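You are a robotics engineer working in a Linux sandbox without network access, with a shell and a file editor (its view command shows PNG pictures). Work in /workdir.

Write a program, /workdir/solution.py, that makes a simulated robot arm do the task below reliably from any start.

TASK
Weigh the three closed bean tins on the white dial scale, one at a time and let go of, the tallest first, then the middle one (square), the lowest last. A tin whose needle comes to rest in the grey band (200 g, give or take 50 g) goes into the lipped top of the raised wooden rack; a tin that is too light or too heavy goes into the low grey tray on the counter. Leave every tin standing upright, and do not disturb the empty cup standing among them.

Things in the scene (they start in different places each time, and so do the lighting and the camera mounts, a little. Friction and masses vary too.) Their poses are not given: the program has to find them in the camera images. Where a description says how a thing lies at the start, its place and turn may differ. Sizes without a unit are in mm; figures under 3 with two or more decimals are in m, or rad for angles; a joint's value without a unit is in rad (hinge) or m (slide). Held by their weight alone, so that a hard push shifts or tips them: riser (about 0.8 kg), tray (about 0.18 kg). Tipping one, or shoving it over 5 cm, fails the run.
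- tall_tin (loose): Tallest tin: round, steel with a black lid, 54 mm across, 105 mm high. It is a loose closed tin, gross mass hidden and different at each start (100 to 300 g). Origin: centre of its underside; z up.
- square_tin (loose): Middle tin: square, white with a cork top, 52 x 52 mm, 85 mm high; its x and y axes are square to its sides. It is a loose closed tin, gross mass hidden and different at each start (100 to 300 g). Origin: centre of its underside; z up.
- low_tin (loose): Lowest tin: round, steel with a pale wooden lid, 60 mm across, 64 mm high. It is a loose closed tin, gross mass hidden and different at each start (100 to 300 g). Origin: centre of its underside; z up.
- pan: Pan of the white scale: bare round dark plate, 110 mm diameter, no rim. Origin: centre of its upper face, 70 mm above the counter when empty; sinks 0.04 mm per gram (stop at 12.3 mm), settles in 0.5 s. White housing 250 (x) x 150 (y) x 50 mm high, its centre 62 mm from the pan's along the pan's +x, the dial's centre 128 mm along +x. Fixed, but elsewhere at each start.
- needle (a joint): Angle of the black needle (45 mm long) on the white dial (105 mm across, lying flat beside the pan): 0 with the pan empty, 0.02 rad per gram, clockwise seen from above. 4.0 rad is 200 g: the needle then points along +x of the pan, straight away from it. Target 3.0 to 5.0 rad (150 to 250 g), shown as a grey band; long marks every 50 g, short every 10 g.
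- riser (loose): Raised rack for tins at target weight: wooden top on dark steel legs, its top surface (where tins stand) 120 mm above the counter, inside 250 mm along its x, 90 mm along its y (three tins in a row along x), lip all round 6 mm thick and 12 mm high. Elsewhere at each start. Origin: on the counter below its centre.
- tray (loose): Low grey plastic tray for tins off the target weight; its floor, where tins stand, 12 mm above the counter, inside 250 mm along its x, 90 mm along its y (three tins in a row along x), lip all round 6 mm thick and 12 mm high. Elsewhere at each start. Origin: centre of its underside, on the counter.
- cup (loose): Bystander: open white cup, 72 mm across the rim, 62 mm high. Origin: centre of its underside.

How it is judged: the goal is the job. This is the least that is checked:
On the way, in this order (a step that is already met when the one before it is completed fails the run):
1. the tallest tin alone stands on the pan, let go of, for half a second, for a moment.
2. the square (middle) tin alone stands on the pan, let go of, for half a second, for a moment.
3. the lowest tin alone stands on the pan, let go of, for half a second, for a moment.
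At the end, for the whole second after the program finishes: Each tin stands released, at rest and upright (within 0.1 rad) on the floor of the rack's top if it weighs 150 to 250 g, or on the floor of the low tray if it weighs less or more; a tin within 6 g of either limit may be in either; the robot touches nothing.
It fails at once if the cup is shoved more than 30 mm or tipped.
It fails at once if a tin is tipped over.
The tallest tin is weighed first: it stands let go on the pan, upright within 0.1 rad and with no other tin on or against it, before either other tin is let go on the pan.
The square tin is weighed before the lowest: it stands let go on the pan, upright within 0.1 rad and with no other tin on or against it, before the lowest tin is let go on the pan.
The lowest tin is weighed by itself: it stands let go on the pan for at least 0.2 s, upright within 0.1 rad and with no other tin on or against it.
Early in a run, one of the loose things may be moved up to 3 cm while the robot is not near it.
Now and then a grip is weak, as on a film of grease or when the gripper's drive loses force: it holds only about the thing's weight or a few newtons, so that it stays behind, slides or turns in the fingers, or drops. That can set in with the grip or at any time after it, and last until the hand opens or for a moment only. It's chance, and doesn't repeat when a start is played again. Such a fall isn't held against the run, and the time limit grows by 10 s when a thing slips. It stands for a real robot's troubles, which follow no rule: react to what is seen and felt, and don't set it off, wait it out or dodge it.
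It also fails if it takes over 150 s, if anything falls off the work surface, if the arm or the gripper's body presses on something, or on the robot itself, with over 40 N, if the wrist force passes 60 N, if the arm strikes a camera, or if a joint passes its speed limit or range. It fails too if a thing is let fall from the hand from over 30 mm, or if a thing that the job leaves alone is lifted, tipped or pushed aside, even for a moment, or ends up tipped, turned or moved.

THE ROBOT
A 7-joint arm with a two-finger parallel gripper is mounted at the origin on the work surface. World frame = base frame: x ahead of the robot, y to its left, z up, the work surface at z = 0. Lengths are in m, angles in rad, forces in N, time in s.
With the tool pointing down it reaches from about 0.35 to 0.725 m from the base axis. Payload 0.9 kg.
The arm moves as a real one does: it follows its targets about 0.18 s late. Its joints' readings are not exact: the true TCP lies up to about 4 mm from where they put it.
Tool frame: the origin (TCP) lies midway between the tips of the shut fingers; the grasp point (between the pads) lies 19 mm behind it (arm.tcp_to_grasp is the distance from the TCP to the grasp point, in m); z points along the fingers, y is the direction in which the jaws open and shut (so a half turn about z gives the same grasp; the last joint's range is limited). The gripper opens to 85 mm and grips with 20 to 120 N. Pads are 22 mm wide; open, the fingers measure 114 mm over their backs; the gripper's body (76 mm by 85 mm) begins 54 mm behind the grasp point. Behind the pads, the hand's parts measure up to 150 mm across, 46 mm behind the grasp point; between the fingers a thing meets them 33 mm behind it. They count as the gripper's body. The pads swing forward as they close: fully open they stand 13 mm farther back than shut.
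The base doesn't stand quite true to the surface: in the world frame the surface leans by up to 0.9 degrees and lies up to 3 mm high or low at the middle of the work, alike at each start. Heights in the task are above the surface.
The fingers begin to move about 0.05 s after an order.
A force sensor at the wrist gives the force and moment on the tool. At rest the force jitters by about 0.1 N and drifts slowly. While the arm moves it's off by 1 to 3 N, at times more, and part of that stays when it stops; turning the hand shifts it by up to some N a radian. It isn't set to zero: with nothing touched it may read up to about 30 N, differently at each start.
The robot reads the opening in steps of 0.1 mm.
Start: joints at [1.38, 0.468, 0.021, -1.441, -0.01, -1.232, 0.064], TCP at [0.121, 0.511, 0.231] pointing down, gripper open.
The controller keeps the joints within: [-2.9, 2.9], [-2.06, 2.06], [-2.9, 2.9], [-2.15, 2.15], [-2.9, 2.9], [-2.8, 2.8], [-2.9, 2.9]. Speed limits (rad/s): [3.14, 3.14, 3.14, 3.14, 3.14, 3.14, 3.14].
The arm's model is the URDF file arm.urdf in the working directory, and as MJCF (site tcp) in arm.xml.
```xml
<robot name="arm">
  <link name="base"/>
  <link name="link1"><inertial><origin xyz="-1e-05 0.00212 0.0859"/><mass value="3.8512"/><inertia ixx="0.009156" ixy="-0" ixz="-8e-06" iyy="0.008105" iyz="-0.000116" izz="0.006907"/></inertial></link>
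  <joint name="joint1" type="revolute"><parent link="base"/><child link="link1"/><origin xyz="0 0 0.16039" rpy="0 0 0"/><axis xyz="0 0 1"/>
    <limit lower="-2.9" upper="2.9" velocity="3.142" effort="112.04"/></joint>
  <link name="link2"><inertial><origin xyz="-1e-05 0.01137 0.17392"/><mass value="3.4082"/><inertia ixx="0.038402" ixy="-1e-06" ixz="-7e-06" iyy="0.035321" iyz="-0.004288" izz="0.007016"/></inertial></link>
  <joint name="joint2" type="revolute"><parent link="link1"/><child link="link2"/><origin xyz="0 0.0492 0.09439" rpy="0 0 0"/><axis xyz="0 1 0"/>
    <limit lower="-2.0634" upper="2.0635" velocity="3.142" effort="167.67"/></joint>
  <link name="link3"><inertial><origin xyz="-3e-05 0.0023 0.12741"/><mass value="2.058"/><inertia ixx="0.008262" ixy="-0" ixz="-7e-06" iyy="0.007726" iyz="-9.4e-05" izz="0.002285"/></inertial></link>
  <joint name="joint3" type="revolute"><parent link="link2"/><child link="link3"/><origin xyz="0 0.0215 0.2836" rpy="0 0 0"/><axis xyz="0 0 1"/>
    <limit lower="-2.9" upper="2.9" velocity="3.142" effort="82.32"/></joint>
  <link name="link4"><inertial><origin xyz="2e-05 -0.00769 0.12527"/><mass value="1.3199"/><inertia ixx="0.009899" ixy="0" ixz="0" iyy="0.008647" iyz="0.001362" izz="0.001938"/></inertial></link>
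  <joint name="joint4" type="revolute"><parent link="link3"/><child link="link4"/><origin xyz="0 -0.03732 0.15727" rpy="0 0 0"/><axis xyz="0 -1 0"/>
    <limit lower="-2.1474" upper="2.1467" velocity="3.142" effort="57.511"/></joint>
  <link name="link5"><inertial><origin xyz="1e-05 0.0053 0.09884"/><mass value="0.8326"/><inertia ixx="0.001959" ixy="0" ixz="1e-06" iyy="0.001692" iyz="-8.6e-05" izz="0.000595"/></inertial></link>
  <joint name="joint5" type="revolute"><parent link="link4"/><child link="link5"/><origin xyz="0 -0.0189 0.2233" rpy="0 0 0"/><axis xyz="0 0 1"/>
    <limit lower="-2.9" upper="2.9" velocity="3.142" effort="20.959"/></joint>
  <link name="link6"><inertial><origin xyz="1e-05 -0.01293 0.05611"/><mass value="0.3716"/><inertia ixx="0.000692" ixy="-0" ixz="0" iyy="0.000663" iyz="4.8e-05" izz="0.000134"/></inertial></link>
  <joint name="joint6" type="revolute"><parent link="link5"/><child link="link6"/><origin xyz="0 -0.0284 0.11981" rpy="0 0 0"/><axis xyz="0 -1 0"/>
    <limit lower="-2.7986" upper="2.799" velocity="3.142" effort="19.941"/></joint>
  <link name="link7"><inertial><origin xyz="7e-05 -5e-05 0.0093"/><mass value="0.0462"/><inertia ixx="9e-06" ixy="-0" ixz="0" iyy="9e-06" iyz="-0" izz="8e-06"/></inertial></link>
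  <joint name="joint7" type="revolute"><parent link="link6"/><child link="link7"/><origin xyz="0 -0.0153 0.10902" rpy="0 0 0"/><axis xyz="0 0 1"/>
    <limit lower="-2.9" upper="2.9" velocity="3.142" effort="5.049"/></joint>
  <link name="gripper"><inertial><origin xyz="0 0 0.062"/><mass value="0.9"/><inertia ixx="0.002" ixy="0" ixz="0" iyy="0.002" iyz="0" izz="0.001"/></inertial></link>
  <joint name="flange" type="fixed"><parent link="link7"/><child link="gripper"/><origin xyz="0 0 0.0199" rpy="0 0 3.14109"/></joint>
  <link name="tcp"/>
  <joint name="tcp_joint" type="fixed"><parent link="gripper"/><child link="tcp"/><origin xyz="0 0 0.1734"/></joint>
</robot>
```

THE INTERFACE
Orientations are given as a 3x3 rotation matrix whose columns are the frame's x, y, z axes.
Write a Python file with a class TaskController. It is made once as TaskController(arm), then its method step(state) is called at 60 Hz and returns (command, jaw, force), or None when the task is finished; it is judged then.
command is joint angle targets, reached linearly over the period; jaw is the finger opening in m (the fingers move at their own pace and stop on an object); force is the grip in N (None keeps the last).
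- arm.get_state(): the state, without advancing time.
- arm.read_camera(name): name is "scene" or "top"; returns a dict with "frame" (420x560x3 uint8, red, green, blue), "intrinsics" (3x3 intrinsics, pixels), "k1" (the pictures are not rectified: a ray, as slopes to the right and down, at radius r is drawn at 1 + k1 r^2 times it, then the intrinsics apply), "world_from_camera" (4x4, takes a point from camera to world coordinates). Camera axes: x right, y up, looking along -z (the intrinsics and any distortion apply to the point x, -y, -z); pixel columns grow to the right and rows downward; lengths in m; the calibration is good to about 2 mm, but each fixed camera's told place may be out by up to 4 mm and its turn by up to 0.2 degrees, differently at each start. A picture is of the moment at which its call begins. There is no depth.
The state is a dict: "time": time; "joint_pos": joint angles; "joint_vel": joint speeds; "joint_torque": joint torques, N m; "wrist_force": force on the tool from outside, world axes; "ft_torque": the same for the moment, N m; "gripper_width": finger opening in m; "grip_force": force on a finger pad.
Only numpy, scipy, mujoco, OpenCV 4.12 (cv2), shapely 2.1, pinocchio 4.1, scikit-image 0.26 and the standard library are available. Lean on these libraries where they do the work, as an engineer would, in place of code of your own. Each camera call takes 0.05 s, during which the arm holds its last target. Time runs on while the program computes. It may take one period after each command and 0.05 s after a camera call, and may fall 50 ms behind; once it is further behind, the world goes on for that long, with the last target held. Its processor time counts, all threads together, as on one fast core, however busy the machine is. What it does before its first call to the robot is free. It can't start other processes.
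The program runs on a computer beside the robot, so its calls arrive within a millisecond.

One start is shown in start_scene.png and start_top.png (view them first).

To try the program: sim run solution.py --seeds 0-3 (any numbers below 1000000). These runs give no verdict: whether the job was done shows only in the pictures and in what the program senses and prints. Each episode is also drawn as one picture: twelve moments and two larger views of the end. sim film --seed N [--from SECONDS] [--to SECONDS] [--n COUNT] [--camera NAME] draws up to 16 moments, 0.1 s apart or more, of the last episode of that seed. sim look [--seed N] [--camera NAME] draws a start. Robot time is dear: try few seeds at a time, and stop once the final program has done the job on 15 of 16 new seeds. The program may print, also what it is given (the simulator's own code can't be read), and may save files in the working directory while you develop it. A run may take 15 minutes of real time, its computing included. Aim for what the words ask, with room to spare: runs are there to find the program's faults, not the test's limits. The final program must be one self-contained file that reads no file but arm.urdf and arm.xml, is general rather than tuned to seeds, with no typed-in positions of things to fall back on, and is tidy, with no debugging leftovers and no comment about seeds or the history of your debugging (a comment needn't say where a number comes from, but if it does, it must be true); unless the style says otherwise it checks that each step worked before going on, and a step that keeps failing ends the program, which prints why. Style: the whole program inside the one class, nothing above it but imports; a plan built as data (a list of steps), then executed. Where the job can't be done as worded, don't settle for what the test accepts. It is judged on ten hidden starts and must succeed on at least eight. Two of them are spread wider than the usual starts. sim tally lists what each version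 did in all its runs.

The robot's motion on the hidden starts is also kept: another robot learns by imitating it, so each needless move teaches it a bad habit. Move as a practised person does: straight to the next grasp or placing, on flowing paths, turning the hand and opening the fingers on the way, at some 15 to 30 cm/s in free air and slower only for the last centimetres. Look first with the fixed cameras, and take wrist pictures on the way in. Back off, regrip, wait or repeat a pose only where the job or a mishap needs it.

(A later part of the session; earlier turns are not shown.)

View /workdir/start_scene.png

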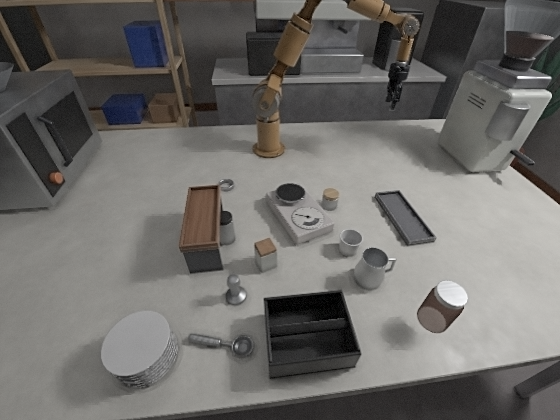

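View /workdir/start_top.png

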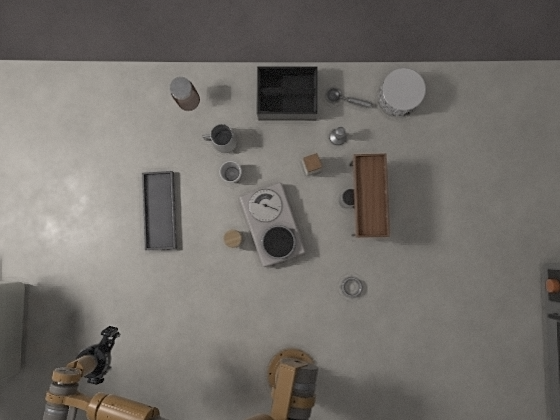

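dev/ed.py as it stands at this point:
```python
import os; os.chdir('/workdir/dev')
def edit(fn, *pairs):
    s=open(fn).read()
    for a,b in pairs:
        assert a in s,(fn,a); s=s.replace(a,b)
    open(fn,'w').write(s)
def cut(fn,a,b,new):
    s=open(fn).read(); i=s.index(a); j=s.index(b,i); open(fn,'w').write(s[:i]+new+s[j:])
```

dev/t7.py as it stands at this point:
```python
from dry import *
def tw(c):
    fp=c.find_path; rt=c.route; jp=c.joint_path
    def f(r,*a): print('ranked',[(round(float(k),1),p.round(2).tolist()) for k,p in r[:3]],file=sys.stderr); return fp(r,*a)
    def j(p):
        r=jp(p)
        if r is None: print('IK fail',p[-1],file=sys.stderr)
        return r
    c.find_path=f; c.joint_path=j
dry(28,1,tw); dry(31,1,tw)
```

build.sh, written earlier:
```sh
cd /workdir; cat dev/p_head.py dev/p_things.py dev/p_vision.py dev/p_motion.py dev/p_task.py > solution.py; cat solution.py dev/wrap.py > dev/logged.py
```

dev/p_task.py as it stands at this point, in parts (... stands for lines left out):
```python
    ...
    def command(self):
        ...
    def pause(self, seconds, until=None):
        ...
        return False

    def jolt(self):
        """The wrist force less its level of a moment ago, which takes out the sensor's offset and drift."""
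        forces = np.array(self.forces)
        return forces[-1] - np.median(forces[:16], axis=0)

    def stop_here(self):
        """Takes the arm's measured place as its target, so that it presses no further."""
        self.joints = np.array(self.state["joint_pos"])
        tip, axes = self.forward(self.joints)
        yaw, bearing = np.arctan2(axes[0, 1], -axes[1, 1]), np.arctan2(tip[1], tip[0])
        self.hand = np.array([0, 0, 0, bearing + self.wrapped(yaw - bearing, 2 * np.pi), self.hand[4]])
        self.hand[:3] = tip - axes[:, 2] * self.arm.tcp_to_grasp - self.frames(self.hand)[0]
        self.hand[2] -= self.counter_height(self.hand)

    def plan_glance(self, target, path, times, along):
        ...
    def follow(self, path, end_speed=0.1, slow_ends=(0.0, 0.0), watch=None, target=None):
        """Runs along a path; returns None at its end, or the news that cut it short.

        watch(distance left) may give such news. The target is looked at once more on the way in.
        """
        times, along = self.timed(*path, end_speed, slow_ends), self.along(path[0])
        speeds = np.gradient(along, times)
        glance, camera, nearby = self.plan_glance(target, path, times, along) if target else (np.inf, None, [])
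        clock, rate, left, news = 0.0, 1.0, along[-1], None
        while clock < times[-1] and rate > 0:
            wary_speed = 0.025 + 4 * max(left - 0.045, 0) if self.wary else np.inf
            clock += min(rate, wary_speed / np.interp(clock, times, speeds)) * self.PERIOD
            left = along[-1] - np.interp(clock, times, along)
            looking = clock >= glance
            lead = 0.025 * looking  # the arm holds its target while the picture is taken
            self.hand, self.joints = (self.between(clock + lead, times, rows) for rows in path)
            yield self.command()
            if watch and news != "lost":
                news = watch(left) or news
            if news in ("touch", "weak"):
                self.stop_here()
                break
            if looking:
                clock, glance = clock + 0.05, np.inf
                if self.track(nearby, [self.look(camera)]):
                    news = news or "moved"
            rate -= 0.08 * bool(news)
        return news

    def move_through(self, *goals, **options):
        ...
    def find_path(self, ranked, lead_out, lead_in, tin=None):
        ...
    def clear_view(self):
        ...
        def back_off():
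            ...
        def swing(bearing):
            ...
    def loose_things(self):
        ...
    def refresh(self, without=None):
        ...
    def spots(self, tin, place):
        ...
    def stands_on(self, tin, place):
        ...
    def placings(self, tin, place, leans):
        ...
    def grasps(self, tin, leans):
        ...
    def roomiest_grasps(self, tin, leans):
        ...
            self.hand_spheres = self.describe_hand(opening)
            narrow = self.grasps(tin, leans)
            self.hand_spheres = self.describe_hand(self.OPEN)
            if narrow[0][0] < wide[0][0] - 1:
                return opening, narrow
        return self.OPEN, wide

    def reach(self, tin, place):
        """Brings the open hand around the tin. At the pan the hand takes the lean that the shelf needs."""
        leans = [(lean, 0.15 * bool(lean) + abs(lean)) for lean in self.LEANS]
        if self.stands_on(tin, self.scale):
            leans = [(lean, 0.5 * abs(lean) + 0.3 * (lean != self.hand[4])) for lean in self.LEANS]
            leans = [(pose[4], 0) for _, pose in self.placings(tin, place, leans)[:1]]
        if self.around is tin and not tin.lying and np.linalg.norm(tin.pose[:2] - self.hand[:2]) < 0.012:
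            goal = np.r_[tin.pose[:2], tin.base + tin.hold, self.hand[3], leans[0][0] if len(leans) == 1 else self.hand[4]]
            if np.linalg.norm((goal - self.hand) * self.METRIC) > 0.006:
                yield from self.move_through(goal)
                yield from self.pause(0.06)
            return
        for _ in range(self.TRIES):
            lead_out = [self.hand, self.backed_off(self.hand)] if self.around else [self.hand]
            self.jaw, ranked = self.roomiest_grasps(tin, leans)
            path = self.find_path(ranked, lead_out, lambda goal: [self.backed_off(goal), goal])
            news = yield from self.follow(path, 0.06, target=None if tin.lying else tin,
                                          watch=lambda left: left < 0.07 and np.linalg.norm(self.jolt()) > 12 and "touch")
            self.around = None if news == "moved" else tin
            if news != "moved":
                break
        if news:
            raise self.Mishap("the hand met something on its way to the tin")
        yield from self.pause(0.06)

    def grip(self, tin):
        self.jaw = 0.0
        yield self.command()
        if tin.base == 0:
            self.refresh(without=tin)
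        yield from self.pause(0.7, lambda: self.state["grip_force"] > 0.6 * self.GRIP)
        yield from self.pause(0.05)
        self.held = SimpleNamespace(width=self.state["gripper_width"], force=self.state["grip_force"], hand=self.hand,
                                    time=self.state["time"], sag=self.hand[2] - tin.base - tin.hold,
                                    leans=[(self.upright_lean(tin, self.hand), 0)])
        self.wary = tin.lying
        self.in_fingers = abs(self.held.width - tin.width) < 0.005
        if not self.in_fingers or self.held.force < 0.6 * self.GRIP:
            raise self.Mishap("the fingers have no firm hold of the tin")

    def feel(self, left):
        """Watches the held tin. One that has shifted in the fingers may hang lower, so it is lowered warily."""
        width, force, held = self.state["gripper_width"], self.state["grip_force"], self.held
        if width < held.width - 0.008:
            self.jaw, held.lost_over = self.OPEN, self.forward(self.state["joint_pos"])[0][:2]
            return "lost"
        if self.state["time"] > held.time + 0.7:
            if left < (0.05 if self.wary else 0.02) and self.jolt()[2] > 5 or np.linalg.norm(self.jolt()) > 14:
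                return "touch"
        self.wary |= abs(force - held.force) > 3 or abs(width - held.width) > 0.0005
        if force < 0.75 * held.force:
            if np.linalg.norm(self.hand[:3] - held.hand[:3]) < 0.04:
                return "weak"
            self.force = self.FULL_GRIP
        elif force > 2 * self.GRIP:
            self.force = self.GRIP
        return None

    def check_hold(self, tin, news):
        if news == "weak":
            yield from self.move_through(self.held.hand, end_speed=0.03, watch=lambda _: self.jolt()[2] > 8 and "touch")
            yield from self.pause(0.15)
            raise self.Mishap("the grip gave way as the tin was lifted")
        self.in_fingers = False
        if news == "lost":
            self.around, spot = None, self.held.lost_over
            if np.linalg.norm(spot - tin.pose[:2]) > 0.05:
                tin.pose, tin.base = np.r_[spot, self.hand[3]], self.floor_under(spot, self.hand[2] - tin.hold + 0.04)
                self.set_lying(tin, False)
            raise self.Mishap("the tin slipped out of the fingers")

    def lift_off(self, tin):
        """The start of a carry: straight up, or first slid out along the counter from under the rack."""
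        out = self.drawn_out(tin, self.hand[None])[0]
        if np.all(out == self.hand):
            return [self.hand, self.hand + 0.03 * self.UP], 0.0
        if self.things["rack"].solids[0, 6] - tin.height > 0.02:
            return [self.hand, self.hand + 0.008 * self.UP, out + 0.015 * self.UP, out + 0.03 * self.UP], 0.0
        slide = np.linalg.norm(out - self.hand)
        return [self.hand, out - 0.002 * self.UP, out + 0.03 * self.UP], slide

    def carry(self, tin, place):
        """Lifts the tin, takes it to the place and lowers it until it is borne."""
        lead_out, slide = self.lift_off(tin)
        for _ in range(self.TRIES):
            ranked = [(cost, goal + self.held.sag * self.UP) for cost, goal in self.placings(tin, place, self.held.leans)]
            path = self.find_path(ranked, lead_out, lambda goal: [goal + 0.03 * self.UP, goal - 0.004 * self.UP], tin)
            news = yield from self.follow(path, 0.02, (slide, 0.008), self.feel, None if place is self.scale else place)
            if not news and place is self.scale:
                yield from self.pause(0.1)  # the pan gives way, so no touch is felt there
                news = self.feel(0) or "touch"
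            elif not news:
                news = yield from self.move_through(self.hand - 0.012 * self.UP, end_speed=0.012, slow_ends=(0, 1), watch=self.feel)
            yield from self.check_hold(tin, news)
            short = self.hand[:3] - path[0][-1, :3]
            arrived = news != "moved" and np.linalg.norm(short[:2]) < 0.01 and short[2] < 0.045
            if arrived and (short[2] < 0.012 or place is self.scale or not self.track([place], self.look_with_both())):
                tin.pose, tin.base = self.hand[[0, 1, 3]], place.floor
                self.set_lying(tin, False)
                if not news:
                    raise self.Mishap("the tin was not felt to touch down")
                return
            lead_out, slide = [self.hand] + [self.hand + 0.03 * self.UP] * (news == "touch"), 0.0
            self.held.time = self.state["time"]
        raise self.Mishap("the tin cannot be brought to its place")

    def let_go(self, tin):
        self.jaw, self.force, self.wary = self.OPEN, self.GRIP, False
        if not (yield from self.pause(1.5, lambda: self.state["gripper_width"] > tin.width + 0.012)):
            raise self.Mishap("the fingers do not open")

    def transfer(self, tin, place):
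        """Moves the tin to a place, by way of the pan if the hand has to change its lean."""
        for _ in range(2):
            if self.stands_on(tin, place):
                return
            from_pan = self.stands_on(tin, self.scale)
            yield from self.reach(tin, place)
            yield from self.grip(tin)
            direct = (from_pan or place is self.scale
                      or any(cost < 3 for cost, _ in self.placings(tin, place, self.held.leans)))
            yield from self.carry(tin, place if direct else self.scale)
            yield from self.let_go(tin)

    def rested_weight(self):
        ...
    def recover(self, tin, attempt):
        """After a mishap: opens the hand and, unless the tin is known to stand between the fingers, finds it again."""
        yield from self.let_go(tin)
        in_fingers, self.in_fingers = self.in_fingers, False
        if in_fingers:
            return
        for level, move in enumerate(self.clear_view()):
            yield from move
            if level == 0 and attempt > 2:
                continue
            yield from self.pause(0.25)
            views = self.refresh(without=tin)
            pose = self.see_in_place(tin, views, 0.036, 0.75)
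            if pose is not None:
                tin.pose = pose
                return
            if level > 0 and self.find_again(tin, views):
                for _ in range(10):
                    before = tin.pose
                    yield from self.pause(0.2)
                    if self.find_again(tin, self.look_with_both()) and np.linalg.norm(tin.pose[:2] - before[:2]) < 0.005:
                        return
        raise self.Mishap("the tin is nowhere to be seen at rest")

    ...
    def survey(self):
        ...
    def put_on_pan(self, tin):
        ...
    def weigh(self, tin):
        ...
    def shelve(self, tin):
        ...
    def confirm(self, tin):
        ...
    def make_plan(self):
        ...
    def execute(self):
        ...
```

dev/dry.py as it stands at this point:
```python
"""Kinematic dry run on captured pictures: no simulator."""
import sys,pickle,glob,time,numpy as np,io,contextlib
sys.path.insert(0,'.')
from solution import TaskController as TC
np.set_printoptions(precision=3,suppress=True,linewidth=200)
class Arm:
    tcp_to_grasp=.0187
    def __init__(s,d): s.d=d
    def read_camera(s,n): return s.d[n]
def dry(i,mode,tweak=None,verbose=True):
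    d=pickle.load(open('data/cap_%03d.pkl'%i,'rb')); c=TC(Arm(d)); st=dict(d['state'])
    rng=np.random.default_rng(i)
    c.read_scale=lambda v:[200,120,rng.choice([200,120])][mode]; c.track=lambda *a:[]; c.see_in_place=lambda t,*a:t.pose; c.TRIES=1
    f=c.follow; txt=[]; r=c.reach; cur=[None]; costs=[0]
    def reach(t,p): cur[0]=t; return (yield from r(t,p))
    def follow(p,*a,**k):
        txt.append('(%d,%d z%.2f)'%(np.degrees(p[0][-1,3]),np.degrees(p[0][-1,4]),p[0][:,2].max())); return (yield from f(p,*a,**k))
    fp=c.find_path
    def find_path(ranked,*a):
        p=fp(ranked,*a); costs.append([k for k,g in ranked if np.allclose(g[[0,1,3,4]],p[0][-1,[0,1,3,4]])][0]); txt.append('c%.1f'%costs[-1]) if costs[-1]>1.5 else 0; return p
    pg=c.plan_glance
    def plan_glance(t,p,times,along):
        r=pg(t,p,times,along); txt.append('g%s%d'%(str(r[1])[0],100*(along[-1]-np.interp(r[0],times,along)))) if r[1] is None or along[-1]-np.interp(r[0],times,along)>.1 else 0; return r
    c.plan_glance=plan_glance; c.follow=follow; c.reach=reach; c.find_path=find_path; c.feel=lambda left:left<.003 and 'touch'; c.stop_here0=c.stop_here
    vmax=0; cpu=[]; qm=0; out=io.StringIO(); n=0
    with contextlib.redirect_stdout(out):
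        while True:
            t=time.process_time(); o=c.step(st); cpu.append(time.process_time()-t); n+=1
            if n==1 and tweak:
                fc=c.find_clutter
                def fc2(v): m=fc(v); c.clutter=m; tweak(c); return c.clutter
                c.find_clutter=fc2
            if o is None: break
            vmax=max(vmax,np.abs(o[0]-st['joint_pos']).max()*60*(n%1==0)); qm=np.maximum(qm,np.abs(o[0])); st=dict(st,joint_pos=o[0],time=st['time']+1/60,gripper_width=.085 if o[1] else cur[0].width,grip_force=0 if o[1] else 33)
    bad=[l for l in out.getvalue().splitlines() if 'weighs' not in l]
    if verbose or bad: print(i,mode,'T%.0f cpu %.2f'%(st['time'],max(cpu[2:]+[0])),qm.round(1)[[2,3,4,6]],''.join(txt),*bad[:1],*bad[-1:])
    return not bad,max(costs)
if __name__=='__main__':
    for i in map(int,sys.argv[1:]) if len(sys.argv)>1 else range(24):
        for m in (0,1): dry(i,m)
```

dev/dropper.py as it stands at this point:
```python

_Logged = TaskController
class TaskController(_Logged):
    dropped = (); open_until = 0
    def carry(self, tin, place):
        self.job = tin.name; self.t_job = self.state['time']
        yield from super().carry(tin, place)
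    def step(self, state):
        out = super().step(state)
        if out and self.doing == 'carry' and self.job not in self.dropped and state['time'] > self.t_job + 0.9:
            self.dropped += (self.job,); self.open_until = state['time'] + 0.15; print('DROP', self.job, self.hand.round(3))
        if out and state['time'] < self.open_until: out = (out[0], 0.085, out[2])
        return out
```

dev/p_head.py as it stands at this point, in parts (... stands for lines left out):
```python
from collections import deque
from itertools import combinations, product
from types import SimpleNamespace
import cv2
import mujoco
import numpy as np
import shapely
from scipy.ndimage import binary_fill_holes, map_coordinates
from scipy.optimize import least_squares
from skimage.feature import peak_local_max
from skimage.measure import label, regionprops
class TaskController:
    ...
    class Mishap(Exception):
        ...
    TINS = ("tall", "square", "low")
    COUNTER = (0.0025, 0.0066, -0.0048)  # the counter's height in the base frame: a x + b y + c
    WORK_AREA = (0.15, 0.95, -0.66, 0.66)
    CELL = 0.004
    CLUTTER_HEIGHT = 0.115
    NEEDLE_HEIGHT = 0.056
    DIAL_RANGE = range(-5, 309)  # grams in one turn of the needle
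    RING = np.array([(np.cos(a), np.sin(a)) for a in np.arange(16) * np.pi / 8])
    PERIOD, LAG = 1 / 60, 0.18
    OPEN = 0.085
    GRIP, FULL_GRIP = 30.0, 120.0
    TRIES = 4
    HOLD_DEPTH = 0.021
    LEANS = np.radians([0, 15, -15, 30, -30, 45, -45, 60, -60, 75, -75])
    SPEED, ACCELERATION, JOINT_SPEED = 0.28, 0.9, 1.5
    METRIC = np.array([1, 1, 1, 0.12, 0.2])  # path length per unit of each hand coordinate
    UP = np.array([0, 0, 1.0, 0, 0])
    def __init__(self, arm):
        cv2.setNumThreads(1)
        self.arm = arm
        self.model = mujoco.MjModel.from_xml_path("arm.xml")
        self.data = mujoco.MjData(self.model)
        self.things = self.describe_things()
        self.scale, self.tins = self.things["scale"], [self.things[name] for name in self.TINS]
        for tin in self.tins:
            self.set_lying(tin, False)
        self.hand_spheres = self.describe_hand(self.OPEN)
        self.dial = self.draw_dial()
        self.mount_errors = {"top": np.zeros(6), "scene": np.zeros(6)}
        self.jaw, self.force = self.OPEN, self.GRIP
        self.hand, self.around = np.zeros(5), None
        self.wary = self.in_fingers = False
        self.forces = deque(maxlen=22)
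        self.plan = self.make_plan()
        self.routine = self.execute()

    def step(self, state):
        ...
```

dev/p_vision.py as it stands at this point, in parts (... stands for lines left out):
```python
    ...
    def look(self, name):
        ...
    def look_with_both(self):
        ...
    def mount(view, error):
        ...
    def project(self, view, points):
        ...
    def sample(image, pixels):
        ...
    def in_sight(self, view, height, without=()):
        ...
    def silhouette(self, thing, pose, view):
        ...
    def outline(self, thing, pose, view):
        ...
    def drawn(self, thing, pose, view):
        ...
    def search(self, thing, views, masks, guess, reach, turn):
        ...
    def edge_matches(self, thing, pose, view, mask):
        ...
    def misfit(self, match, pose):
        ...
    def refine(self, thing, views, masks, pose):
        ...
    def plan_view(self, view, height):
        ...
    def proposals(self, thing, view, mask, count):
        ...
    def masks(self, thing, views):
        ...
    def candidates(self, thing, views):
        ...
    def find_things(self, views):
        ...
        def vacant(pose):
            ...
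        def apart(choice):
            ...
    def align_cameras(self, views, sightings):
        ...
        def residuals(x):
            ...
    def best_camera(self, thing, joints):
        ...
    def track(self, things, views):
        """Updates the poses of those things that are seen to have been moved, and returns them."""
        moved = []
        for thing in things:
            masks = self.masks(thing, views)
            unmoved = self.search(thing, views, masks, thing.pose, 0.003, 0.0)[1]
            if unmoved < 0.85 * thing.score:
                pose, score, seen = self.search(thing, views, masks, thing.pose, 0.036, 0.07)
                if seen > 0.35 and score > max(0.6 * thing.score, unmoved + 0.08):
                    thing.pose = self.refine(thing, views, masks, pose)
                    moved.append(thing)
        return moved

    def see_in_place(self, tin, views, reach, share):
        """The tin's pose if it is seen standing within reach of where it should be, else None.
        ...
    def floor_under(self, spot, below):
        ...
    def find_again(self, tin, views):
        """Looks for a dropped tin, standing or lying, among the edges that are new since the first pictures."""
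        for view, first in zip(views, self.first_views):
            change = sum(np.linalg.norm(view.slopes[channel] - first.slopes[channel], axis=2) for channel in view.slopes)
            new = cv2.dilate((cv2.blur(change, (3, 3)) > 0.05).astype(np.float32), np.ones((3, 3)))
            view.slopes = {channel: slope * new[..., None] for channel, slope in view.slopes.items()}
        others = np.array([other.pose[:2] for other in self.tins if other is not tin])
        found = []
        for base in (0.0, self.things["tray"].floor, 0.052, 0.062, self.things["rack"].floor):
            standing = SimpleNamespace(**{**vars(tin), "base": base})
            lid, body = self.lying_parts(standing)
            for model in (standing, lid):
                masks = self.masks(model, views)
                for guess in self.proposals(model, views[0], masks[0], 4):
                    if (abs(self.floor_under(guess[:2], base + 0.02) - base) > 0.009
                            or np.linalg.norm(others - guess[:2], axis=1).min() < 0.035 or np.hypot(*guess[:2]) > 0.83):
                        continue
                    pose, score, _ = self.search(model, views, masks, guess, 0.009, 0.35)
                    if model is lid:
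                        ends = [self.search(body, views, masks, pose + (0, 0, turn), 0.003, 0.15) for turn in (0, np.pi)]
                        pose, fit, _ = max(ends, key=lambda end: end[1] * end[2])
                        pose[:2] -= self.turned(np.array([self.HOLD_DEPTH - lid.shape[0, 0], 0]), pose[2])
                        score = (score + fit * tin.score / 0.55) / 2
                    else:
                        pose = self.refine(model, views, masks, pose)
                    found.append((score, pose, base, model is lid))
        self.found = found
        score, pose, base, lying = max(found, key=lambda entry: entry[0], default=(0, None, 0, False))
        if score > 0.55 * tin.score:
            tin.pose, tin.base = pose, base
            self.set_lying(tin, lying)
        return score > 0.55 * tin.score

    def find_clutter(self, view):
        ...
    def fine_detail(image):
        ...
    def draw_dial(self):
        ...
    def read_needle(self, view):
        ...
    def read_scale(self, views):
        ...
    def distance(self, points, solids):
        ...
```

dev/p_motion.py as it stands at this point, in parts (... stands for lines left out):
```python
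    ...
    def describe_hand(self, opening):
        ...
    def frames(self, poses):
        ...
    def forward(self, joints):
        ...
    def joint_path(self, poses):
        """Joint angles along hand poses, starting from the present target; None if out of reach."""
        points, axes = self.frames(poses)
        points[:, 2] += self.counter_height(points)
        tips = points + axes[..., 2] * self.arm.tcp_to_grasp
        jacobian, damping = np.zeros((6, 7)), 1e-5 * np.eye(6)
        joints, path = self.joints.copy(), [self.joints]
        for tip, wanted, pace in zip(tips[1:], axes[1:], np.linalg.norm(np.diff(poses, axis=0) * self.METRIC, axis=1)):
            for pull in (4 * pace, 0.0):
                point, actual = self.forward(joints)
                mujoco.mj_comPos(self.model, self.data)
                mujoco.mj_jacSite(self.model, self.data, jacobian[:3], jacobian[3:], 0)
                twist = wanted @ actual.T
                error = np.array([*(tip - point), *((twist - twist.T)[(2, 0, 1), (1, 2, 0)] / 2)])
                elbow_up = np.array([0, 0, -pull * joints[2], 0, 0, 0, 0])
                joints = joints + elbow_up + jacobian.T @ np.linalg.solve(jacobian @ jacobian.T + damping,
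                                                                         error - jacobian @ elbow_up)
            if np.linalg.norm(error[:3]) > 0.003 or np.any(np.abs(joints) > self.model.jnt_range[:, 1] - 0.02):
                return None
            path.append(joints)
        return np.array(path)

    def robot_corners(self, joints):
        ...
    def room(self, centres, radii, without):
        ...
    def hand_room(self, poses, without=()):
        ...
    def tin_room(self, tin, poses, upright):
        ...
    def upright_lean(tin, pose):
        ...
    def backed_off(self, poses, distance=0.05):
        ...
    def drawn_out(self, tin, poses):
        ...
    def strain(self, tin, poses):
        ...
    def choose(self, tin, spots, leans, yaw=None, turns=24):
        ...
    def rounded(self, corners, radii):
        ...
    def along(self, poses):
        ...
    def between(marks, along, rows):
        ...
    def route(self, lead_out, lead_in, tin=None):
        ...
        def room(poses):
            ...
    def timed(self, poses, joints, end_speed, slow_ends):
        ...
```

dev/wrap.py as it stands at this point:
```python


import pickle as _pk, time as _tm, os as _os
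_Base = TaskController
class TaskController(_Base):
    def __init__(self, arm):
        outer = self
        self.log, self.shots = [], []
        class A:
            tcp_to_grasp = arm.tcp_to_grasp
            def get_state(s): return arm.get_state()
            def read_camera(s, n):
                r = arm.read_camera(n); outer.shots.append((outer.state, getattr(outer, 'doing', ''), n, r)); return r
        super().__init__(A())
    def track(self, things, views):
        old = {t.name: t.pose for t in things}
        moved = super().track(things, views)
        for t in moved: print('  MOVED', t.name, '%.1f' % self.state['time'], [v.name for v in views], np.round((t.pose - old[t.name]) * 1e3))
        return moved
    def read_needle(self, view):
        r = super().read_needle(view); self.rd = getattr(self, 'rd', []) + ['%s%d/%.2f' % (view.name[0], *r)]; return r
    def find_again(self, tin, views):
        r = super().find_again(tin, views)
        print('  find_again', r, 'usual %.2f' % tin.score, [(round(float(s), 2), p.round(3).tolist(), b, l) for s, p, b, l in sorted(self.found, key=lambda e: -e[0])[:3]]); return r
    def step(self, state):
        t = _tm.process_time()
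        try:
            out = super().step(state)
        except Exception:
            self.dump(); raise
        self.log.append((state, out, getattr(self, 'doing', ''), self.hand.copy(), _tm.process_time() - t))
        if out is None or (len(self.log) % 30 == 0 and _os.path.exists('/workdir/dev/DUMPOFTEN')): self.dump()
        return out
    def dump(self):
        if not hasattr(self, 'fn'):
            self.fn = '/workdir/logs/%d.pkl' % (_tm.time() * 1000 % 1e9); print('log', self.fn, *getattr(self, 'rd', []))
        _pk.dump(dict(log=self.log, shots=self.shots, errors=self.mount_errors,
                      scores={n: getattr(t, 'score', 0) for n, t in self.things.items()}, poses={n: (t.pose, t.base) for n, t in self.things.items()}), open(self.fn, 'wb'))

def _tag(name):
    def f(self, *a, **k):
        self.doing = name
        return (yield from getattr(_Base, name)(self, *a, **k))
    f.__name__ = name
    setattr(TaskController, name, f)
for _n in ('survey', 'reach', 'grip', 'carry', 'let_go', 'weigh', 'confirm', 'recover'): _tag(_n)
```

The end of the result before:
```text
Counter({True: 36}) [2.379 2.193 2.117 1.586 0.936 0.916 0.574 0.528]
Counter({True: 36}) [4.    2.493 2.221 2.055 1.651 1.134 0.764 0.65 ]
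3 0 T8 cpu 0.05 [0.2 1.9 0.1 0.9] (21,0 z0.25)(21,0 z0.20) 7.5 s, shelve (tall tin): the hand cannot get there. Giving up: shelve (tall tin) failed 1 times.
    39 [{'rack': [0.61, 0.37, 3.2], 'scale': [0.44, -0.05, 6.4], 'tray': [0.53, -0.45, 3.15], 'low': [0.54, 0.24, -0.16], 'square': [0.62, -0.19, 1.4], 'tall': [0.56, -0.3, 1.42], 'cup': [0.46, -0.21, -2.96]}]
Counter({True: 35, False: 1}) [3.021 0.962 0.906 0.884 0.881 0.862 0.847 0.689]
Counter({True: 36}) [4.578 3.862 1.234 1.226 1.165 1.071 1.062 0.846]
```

```bash
cd /workdir/dev; python - <<'E'
from ed import *
edit('p_task.py',("""            leans = [(lean, 0.5 * abs(lean) + 0.3 * (lean != self.hand[4])) for lean in self.LEANS]
""","""            here = np.array([(*tin.pose[:2], tin.base + tin.hold, self.hand[3], lean) for lean in self.LEANS])
            leans = zip(self.LEANS, self.strain(tin, here) + 0.5 * np.abs(self.LEANS) + 0.3 * (self.LEANS != self.hand[4]))
"""))
E
cd ..; sh dev/build.sh; OMP_NUM_THREADS=1 python dev/wide.py 39 40; cat > dev/t7.py <<'E'
from dry import *
def tw(c):
    jp=c.joint_path; fw=c.forward
    def j(p):
        tr=[]; c.forward=lambda q:(tr.append(q),fw(q))[1]
        r=jp(p); c.forward=fw
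        if r is None: print('IK fail',p[-1],len(tr)//2,len(p),tr[-1],file=sys.stderr)
        return r
    c.joint_path=j
dry(31,1,tw)
E
OMP_NUM_THREADS=1 python dev/t7.py 2>&1 | cut -c1-200; sim run dev/logged.py --seeds 109,133,150,188 | cut -c1-260
```

```text
Counter({True: 1}) [0.563]
IK fail [ 0.708 -0.067  0.064  0.496  1.309] 53 73 [-1.182  1.11   0.956 -1.854  1.69  -0.355 -2.936]
IK fail [ 0.708 -0.067  0.064 -2.646 -1.309] 34 90 [-0.375  1.489  0.406  0.364 -0.344 -2.379  0.175]
31 1 T10 cpu 0.13 [0.2 1.6 0.1 0.9] (75,0 z0.25)(67,0 z0.20)(16,0 z0.26) 10.3 s, put_on_pan (square tin): there is no clear way for the hand. Giving up: put_on_pan (square tin) failed 1 times.
seed 109: ran (39.73 s, 0.96 s of it while the program computed)
  peaks (forces smoothed over 0.04 s; joint_speed as a share of its limit): {'wrist_N': 21.21, 'joint_speed': 0.45}
  printed:
      MOVED rack 4.6 ['top'] [27.  6.  4.]
    The tall tin weighs 190 g: into the rack.
    The square tin weighs 273 g: into the tray.
    The low tin weighs 166 g: into the rack.
    log /workdir/logs/227457882.pkl t190/0.26 s188/0.15 t190/0.28 s188/0.13 t268/0.30 s272/0.15 t272/0.26 s276/0.18 t272/0.37 s276/0.24 t170/0.22 s168/0.17 t168/0.23 s164/0.20 t168/0.23 s163/0.21
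seed 133: ran (34.66 s, 0.49 s of it while the program computed)
  peaks (forces smoothed over 0.04 s; joint_speed as a share of its limit): {'wrist_N': 18.22, 'joint_speed': 0.46}
  printed:
      MOVED rack 4.4 ['top', 'scene'] [-6. 25.  3.]
    The tall tin weighs 174 g: into the rack.
    The square tin weighs 296 g: into the tray.
    The low tin weighs 131 g: into the tray.
    log /workdir/logs/227448725.pkl t177/0.12 s175/0.21 t176/0.12 s174/0.22 t243/0.00 s296/0.37 t290/0.00 s296/0.51 t136/0.07 s132/0.23 t132/0.38 s130/0.26
seed 150: ran (41.26 s, 0.36 s of it while the program computed)
  peaks (forces smoothed over 0.04 s; joint_speed as a share of its limit): {'wrist_N': 18.67, 'joint_speed': 0.4}
  printed:
      MOVED tall 3.3 ['scene'] [-15.  11.   0.]
    The tall tin weighs 275 g: into the tray.
    The square tin weighs 133 g: into the tray.
    The low tin weighs 240 g: into the rack.
    log /workdir/logs/227454974.pkl t271/0.35 s272/0.17 t274/0.38 s274/0.20 t275/0.40 s275/0.19 t138/0.08 s137/0.22 t134/0.05 s133/0.39 t134/0.07 s133/0.40 t239/0.23 s238/0.15 t240/0.25 s239/0.17
seed 188: ran (38.18 s, 0.54 s of it while the program computed)
  peaks (forces smoothed over 0.04 s; joint_speed as a share of its limit): {'wrist_N': 15.05, 'joint_speed': 0.48}
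  printed:
      MOVED rack 8.8 ['top', 'scene'] [  8. -15.   1.]
    The tall tin weighs 238 g: into the rack.
    The square tin weighs 129 g: into the tray.
    The low tin weighs 198 g: into the rack.
    log /workdir/logs/227458338.pkl t238/0.22 s239/0.13 t238/0.23 s239/0.14 t133/0.27 s130/0.22 t129/0.38 s130/0.29 t200/0.16 s199/0.15 t198/0.14 s198/0.16
seed 109 drawn, picture: /workdir/pics/film_53_109.png
seed 133 drawn, picture: /workdir/pics/film_53_133.png
seed 150 drawn, picture: /workdir/pics/film_53_150.png
seed 188 drawn, picture: /workdir/pics/film_53_188.png
4 run
```

```bash
cd /workdir; cat > dev/ends.py <<'E'
import sys,cv2,numpy as np,glob,os
ims=[]
for s in sys.argv[1:]:
    f=max(glob.glob('pics/film_*_%s.png'%s),key=os.path.getmtime); im=cv2.imread(f)
    a=im[755:1035,130:480]; b=im[775:1000,720:1090]
    r=np.hstack([cv2.resize(a,(375,300),interpolation=cv2.INTER_CUBIC),cv2.resize(b,(493,300),interpolation=cv2.INTER_CUBIC)]); r=np.clip(r*1.2,0,255).astype('uint8'); cv2.putText(r,s,(4,20),0,.7,(0,255,255),2); ims.append(r)
ims+=[0*ims[0]]*(len(ims)%2)
cv2.imwrite('pics/ends.png',np.vstack([np.hstack(ims[k:k+2]) for k in range(0,len(ims),2)]))
E
python dev/ends.py 109 133 150 188 5 6 7 8; python dev/plot.py 0 39 logs/227457882.pkl
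```

View /workdir/pics/ends.png

View /workdir/pics/z.png

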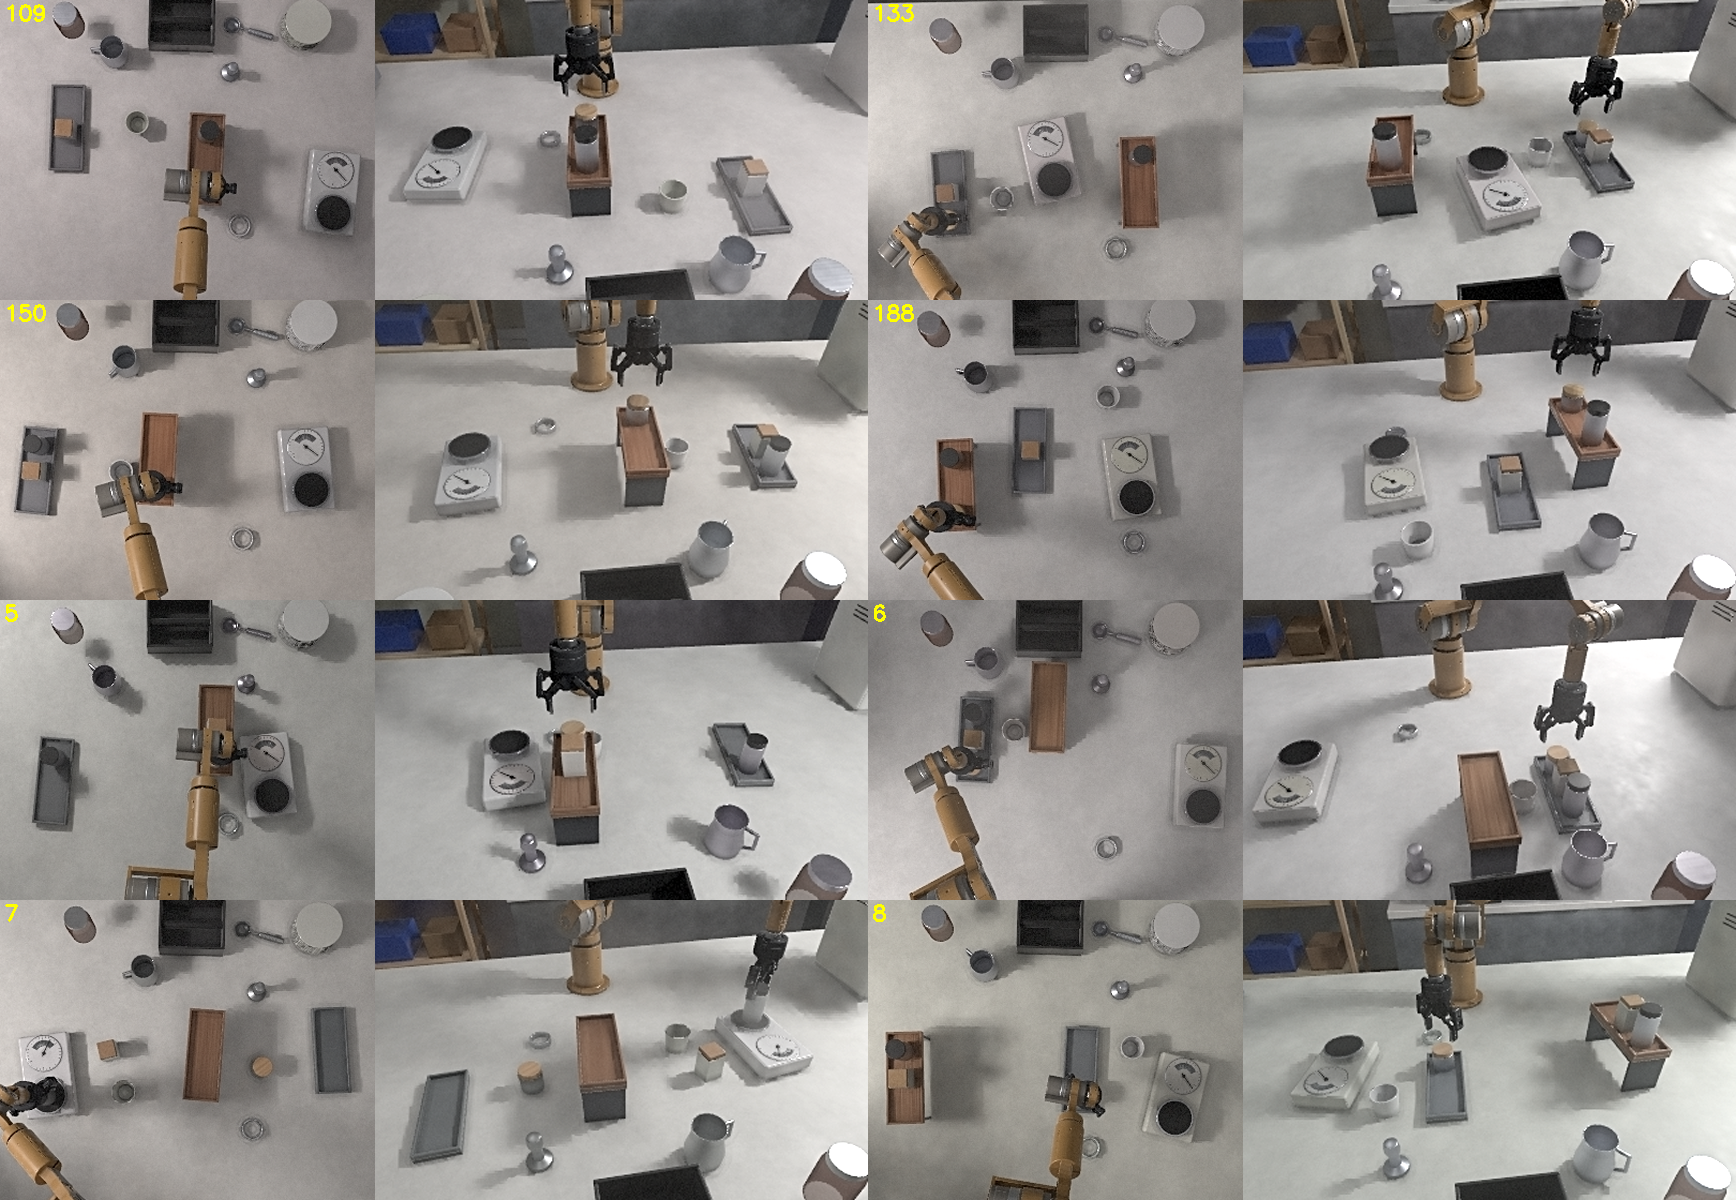

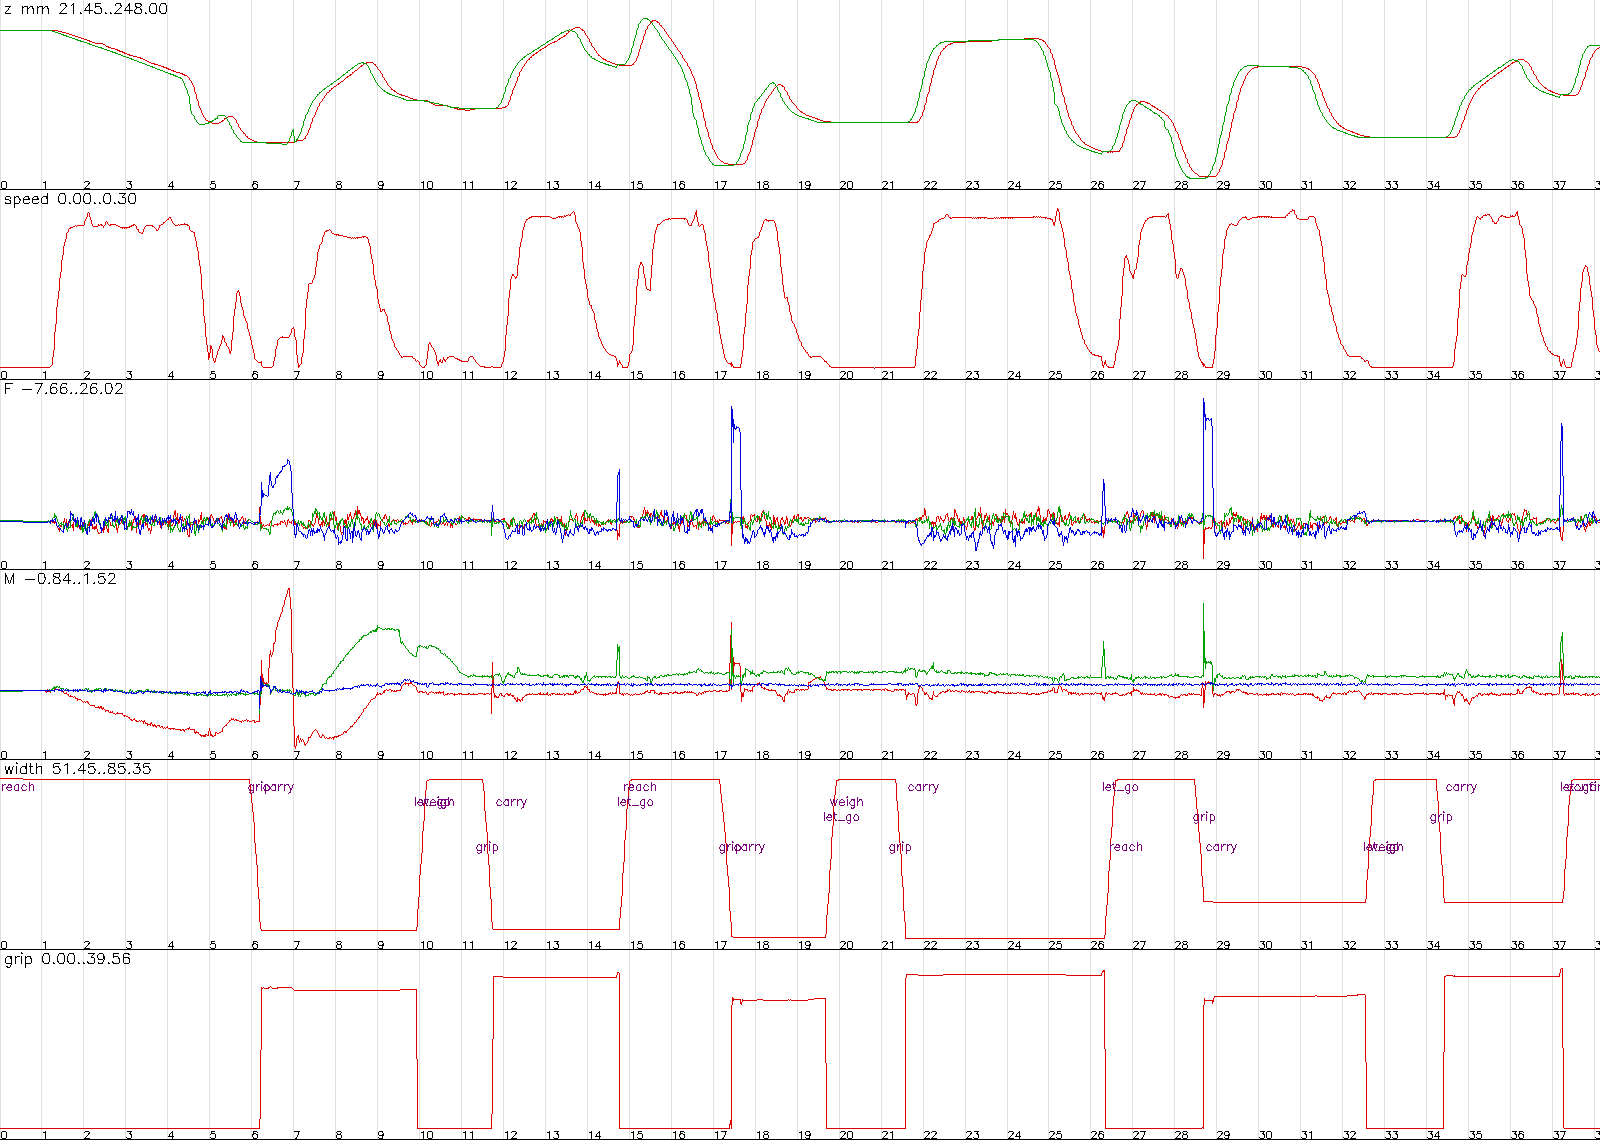

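```bash
cd /workdir/dev; python - <<'E'
from ed import *
cut('p_task.py',"    def jolt(","    def stop_here",'''    def bumped(self, upward=14.0):
        """Whether the wrist force has jumped. Comparing with a moment ago takes out the sensor's offset and drift."""
        forces = np.array(self.forces)
        jump = forces[-1] - np.median(forces[:16], axis=0)
        return jump[2] > upward or np.hypot(*jump[:2]) > 10

''')
edit('p_task.py',("        clock, rate, left, news = 0.0","        self.forces.extend([self.forces[-1]] * self.forces.maxlen)\n        clock, rate, left, news = 0.0"),
 ("left < 0.07 and np.linalg.norm(self.jolt()) > 12 and","self.bumped() and"),
 ('''        if self.state["time"] > held.time + 0.7:
            if left < (0.05 if self.wary else 0.02) and self.jolt()[2] > 5 or np.linalg.norm(self.jolt()) > 14:
                return "touch"
''','''        if self.bumped(5.0) if left < (0.05 if self.wary else 0.02) else self.bumped():
            return "touch"
'''),("self.jolt()[2] > 8 and","self.bumped(8.0) and"),
 ("out - 0.002 * self.UP","out - 0.0015 * self.UP"),
 ("            self.held.time = self.state[\"time\"]\n",""))
cut('p_task.py',"    def reach(","    def feel(",'''    def reach(self, tin, place):
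        """Brings the open hand around the tin. At the pan the hand takes the lean that the shelf needs."""
        leans = [(lean, 0.15 * bool(lean) + abs(lean)) for lean in self.LEANS]
        seat = np.r_[tin.pose[:2], tin.base + tin.hold, self.hand[3:]]
        if self.stands_on(tin, self.scale):
            costs = self.strain(tin, np.array([np.r_[seat[:4], lean] for lean in self.LEANS]))
            costs += 0.5 * np.abs(self.LEANS) + 0.3 * (self.LEANS != self.hand[4])
            for _, pose in self.placings(tin, place, zip(self.LEANS, costs))[:1]:
                seat[4], leans = pose[4], [(pose[4], 0)]
        if self.around is not tin or tin.lying or np.linalg.norm(seat[:2] - self.hand[:2]) > 0.012:
            yield from self.approach(tin, leans)
        elif np.linalg.norm((seat - self.hand) * self.METRIC) > 0.006:
            yield from self.move_through(seat)
        else:
            return
        yield from self.pause(0.06)

    def approach(self, tin, leans):
        for _ in range(self.TRIES):
            lead_out = [self.hand, self.backed_off(self.hand)] if self.around else [self.hand]
            self.jaw, ranked = self.roomiest_grasps(tin, leans)
            path = self.find_path(ranked, lead_out, lambda goal: [self.backed_off(goal), goal])
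            news = yield from self.follow(path, 0.06, watch=lambda _: self.bumped() and "touch",
                                          target=None if tin.lying else tin)
            self.around = None if news == "moved" else tin
            if not news:
                return
            if news == "touch":
                raise self.Mishap("the hand met something on its way to the tin")
        raise self.Mishap("things keep moving")

    def grip(self, tin):
        self.jaw = 0.0
        yield self.command()
        if tin.base == 0:
            self.refresh(without=tin)
        yield from self.pause(0.7, lambda: self.state["grip_force"] > 0.6 * self.GRIP)
        yield from self.pause(0.05)
        self.held = SimpleNamespace(width=self.state["gripper_width"], force=self.state["grip_force"], hand=self.hand,
                                    sag=self.hand[2] - tin.base - tin.hold,
                                    leans=[(self.upright_lean(tin, self.hand), 0)])
        self.wary = tin.lying
        self.in_fingers = abs(self.held.width - tin.width) < 0.005
        if not self.in_fingers or self.held.force < 0.6 * self.GRIP:
            raise self.Mishap("the fingers have no firm hold of the tin")

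''')
cut('p_task.py',"    def check_hold(","    def lift_off",'''    def check_hold(self, tin, news):
        """Ends a carry on news of a failed grip; a tin that has barely been lifted is first lowered again."""
        if news == "weak":
            yield from self.move_through(self.held.hand, end_speed=0.03, watch=lambda _: self.bumped(8.0) and "touch")
            yield from self.pause(0.15)
            self.aloft = False
            raise self.Mishap("the grip gave way as the tin was lifted")
        self.in_fingers = False
        if news == "lost":
            self.around, self.aloft, spot = None, False, self.held.lost_over
            if np.linalg.norm(spot - tin.pose[:2]) > 0.05:
                tin.pose, tin.base = np.r_[spot, self.hand[3]], self.floor_under(spot, self.hand[2] - tin.hold + 0.04)
                self.set_lying(tin, False)
            raise self.Mishap("the tin slipped out of the fingers")

''')
cut('p_task.py',"    def carry(","    def let_go",'''    def carry(self, tin, place):
        """Lifts the tin, takes it to the place and lowers it until it is borne."""
        lead_out, slide = self.lift_off(tin)
        to_pan = place is self.scale
        for _ in range(self.TRIES):
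            ranked = [(cost, goal + self.held.sag * self.UP) for cost, goal in self.placings(tin, place, self.held.leans)]
            path = self.find_path(ranked, lead_out, lambda goal: [goal + 0.03 * self.UP, goal - 0.004 * self.UP], tin)
            self.aloft = True
            news = yield from self.follow(path, 0.02, (slide, 0.008), self.feel, None if to_pan else place)
            if not news and to_pan:
                yield from self.pause(0.1)
                news = self.feel(0) or "touch"  # the pan gives way, so no touch is felt there
            elif not news:
                news = yield from self.move_through(self.hand - 0.012 * self.UP, end_speed=0.012, slow_ends=(0, 1),
                                                    watch=self.feel)
            yield from self.check_hold(tin, news)
            short = self.hand[:3] - path[0][-1, :3]
            arrived = news != "moved" and np.linalg.norm(short[:2]) < 0.01 and short[2] < 0.045
            if news == "touch" and not (arrived and short[2] < 0.012):  # too early: has the place been moved?
                before = place.pose
                self.refresh(without=tin)
                arrived &= place.pose is before
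            if arrived:
                tin.pose, tin.base, self.aloft = self.hand[[0, 1, 3]], place.floor, False
                self.set_lying(tin, False)
                if not news:
                    raise self.Mishap("the tin was not felt to touch down")
                return
            lead_out, slide = [self.hand] + [self.hand + 0.03 * self.UP] * (news == "touch"), 0.0
        raise self.Mishap("the tin cannot be brought to its place")

''')
edit('p_task.py',("        yield from self.let_go(tin)\n        in_fingers,","        if self.aloft:\n            raise self.Mishap(\"the tin cannot be set down, and is not let fall\")\n        yield from self.let_go(tin)\n        in_fingers,"))
edit('p_head.py',("self.wary = self.in_fingers = False","self.wary = self.in_fingers = self.aloft = False"))
edit('p_vision.py',("        self.found = found\n",""),
 ("                    thing.pose = self.refine(thing, views, masks, pose)\n","""                    pose = self.refine(thing, views, masks, pose)
                    for tin in self.tins:
                        if tin.base == getattr(thing, "floor", None):
                            tin.pose = tin.pose + np.r_[pose[:2] - thing.pose[:2], 0]
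                    thing.pose = pose
"""))
edit('p_motion.py',("elbow_up = np.array([0, 0, -pull * joints[2], 0, 0, 0, 0])","posture = -pull * np.array([0, 0, joints[2], 0, 0, 0, 8 * (joints[6] - np.clip(joints[6], -2.2, 2.2))])"),("elbow_up","posture"))
cut('wrap.py',"        print('  find_again'","    def step(self","        print('  find_again', r, tin.pose.round(3), tin.base, tin.lying); return r\n")
E
cd ..; sh dev/build.sh; OMP_NUM_THREADS=1 python dev/dry.py 31 1 27 | cut -c1-300; cat dev/logged.py dev/dropper.py > dev/droptest.py; sim run dev/droptest.py --seeds 1,6 | cut -c1-200
```

```text
31 0 T33 cpu 0.12 [1.  2.  2.  2.9] (75,0 z0.25)(67,0 z0.20)(67,14 z0.15)(47,14 z0.25)c8.1(28,75 z0.26)(97,75 z0.22)(97,0 z0.13)(2,0 z0.24)(-75,45 z0.26)(7,45 z0.16)(7,0 z0.11)(2,0 z0.22)(2,0 z0.23)
31 1 T10 cpu 0.07 [0.2 1.6 0.1 0.9] (75,0 z0.25)(67,0 z0.20)(16,0 z0.26) 10.3 s, put_on_pan (square tin): there is no clear way for the hand. Giving up: put_on_pan (square tin) failed 1 times.
1 0 T30 cpu 0.13 [0.4 2.  1.1 1.6] c2.7(74,-59 z0.25)(145,-59 z0.20)(145,0 z0.15)(54,0 z0.26)(78,-29 z0.28)(100,-29 z0.18)(100,0 z0.13)(-5,0 z0.24)(0,14 z0.26)(10,14 z0.30)(10,0 z0.11)(9,0 z0.26)(9,0 z0.23)
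1 1 T34 cpu 0.07 [0.5 1.8 1.1 1.7] c2.7(74,-59 z0.25)(145,-59 z0.20)(145,0 z0.15)(145,14 z0.15)(32,14 z0.26)(78,-29 z0.18)(100,-29 z0.18)(100,0 z0.13)(2,0 z0.24)(0,14 z0.15)(10,14 z0.20)(2,14 z0.21)(2,14 z0.12)
27 0 T31 cpu 0.08 [0.5 2.  1.7 2.7] c2.0(90,75 z0.25)(-5,75 z0.20)(-5,0 z0.15)(-2,0 z0.26)(-26,0 z0.27)(-35,0 z0.18)(-2,0 z0.24)(0,0 z0.26)(-5,0 z0.28)(-2,0 z0.27)(-2,0 z0.23)
27 1 T38 cpu 0.08 [0.5 1.9 1.7 2.7] c2.0(90,75 z0.25)(-5,75 z0.20)(-5,0 z0.15)(-5,14 z0.15)(0,14 z0.26)(-26,0 z0.18)(-35,0 z0.18)(0,0 z0.24)(0,0 z0.15)(-5,0 z0.20)(0,0 z0.21)(0,0 z0.12)
seed 1: ran (72.53 s, 1.8 s of it while the program computed)
  peaks (forces smoothed over 0.04 s; joint_speed as a share of its limit): {'wrist_N': 17.83, 'joint_speed': 0.49}
  printed:
    DROP tall [0.493 0.036 0.192 0.767 0.   ]
    6.1 s, put_on_pan (tall tin): the tin slipped out of the fingers.
      find_again True [ 0.464 -0.015  4.771] 0.012 True
      find_again True [ 0.465 -0.015  4.919] 0.012 True
    11.1 s, put_on_pan (tall tin): the fingers have no firm hold of the tin.
      find_again True [ 0.475 -0.015  4.919] 0.012 True
      find_again True [ 0.475 -0.015  4.919] 0.012 True
    18.1 s, put_on_pan (tall tin): the fingers have no firm hold of the tin.
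      find_again True [ 0.486 -0.015  4.771] 0.012 True
      find_again True [ 0.486 -0.015  4.771] 0.012 True
    The tall tin weighs 266 g: into the tray.
    DROP square [ 0.441  0.241  0.16  -0.096  0.   ]
    39.1 s, put_on_pan (square tin): the tin slipped out of the fingers.
      find_again True [0.441 0.24  1.692] 0.0 True
      find_again True [0.441 0.24  1.692] 0.0 True
    The square tin weighs 200 g: into the rack.
    DROP low [0.561 0.236 0.13  0.082 0.   ]
    59.5 s, put_on_pan (low tin): the tin slipped out of the fingers.
    The low tin weighs 200 g: into the rack.
    log /workdir/logs/227634439.pkl t266/0.32 s268/0.20 t266/0.28 s268/0.13 t200/0.30 s200/0.16 t200/0.33 s200/0.15 t200/0.29 s200/0.14 t200/0.32 s200/0.17
seed 6: stopped at 35.17 s: the arm or the gripper's body pressed on something with over 40 N (arm upper2 on table_c0) (35.17 s, 1.19 s of it while the program computed)
  peaks (forces smoothed over 0.04 s; joint_speed as a share of its limit): {'wrist_N': 21.67, 'joint_speed': 0.48}
  printed:
    DROP tall [ 0.446 -0.378  0.187  0.066  0.   ]
    6.4 s, put_on_pan (tall tin): the tin slipped out of the fingers.
      find_again True [ 0.483 -0.14   2.37 ] 0.0 True
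      find_again True [ 0.483 -0.14   2.37 ] 0.0 True
    The tall tin weighs 265 g: into the tray.
    DROP square [ 0.424 -0.046  0.142  0.791  0.   ]
    26.4 s, put_on_pan (square tin): the tin slipped out of the fingers.
      find_again True [ 0.345 -0.108  3.911] 0.0 True
      find_again True [ 0.345 -0.108  3.911] 0.0 True
seed 1 drawn, picture: /workdir/pics/film_55_1.png
seed 6 drawn, picture: /workdir/pics/film_55_6.png
2 run
```

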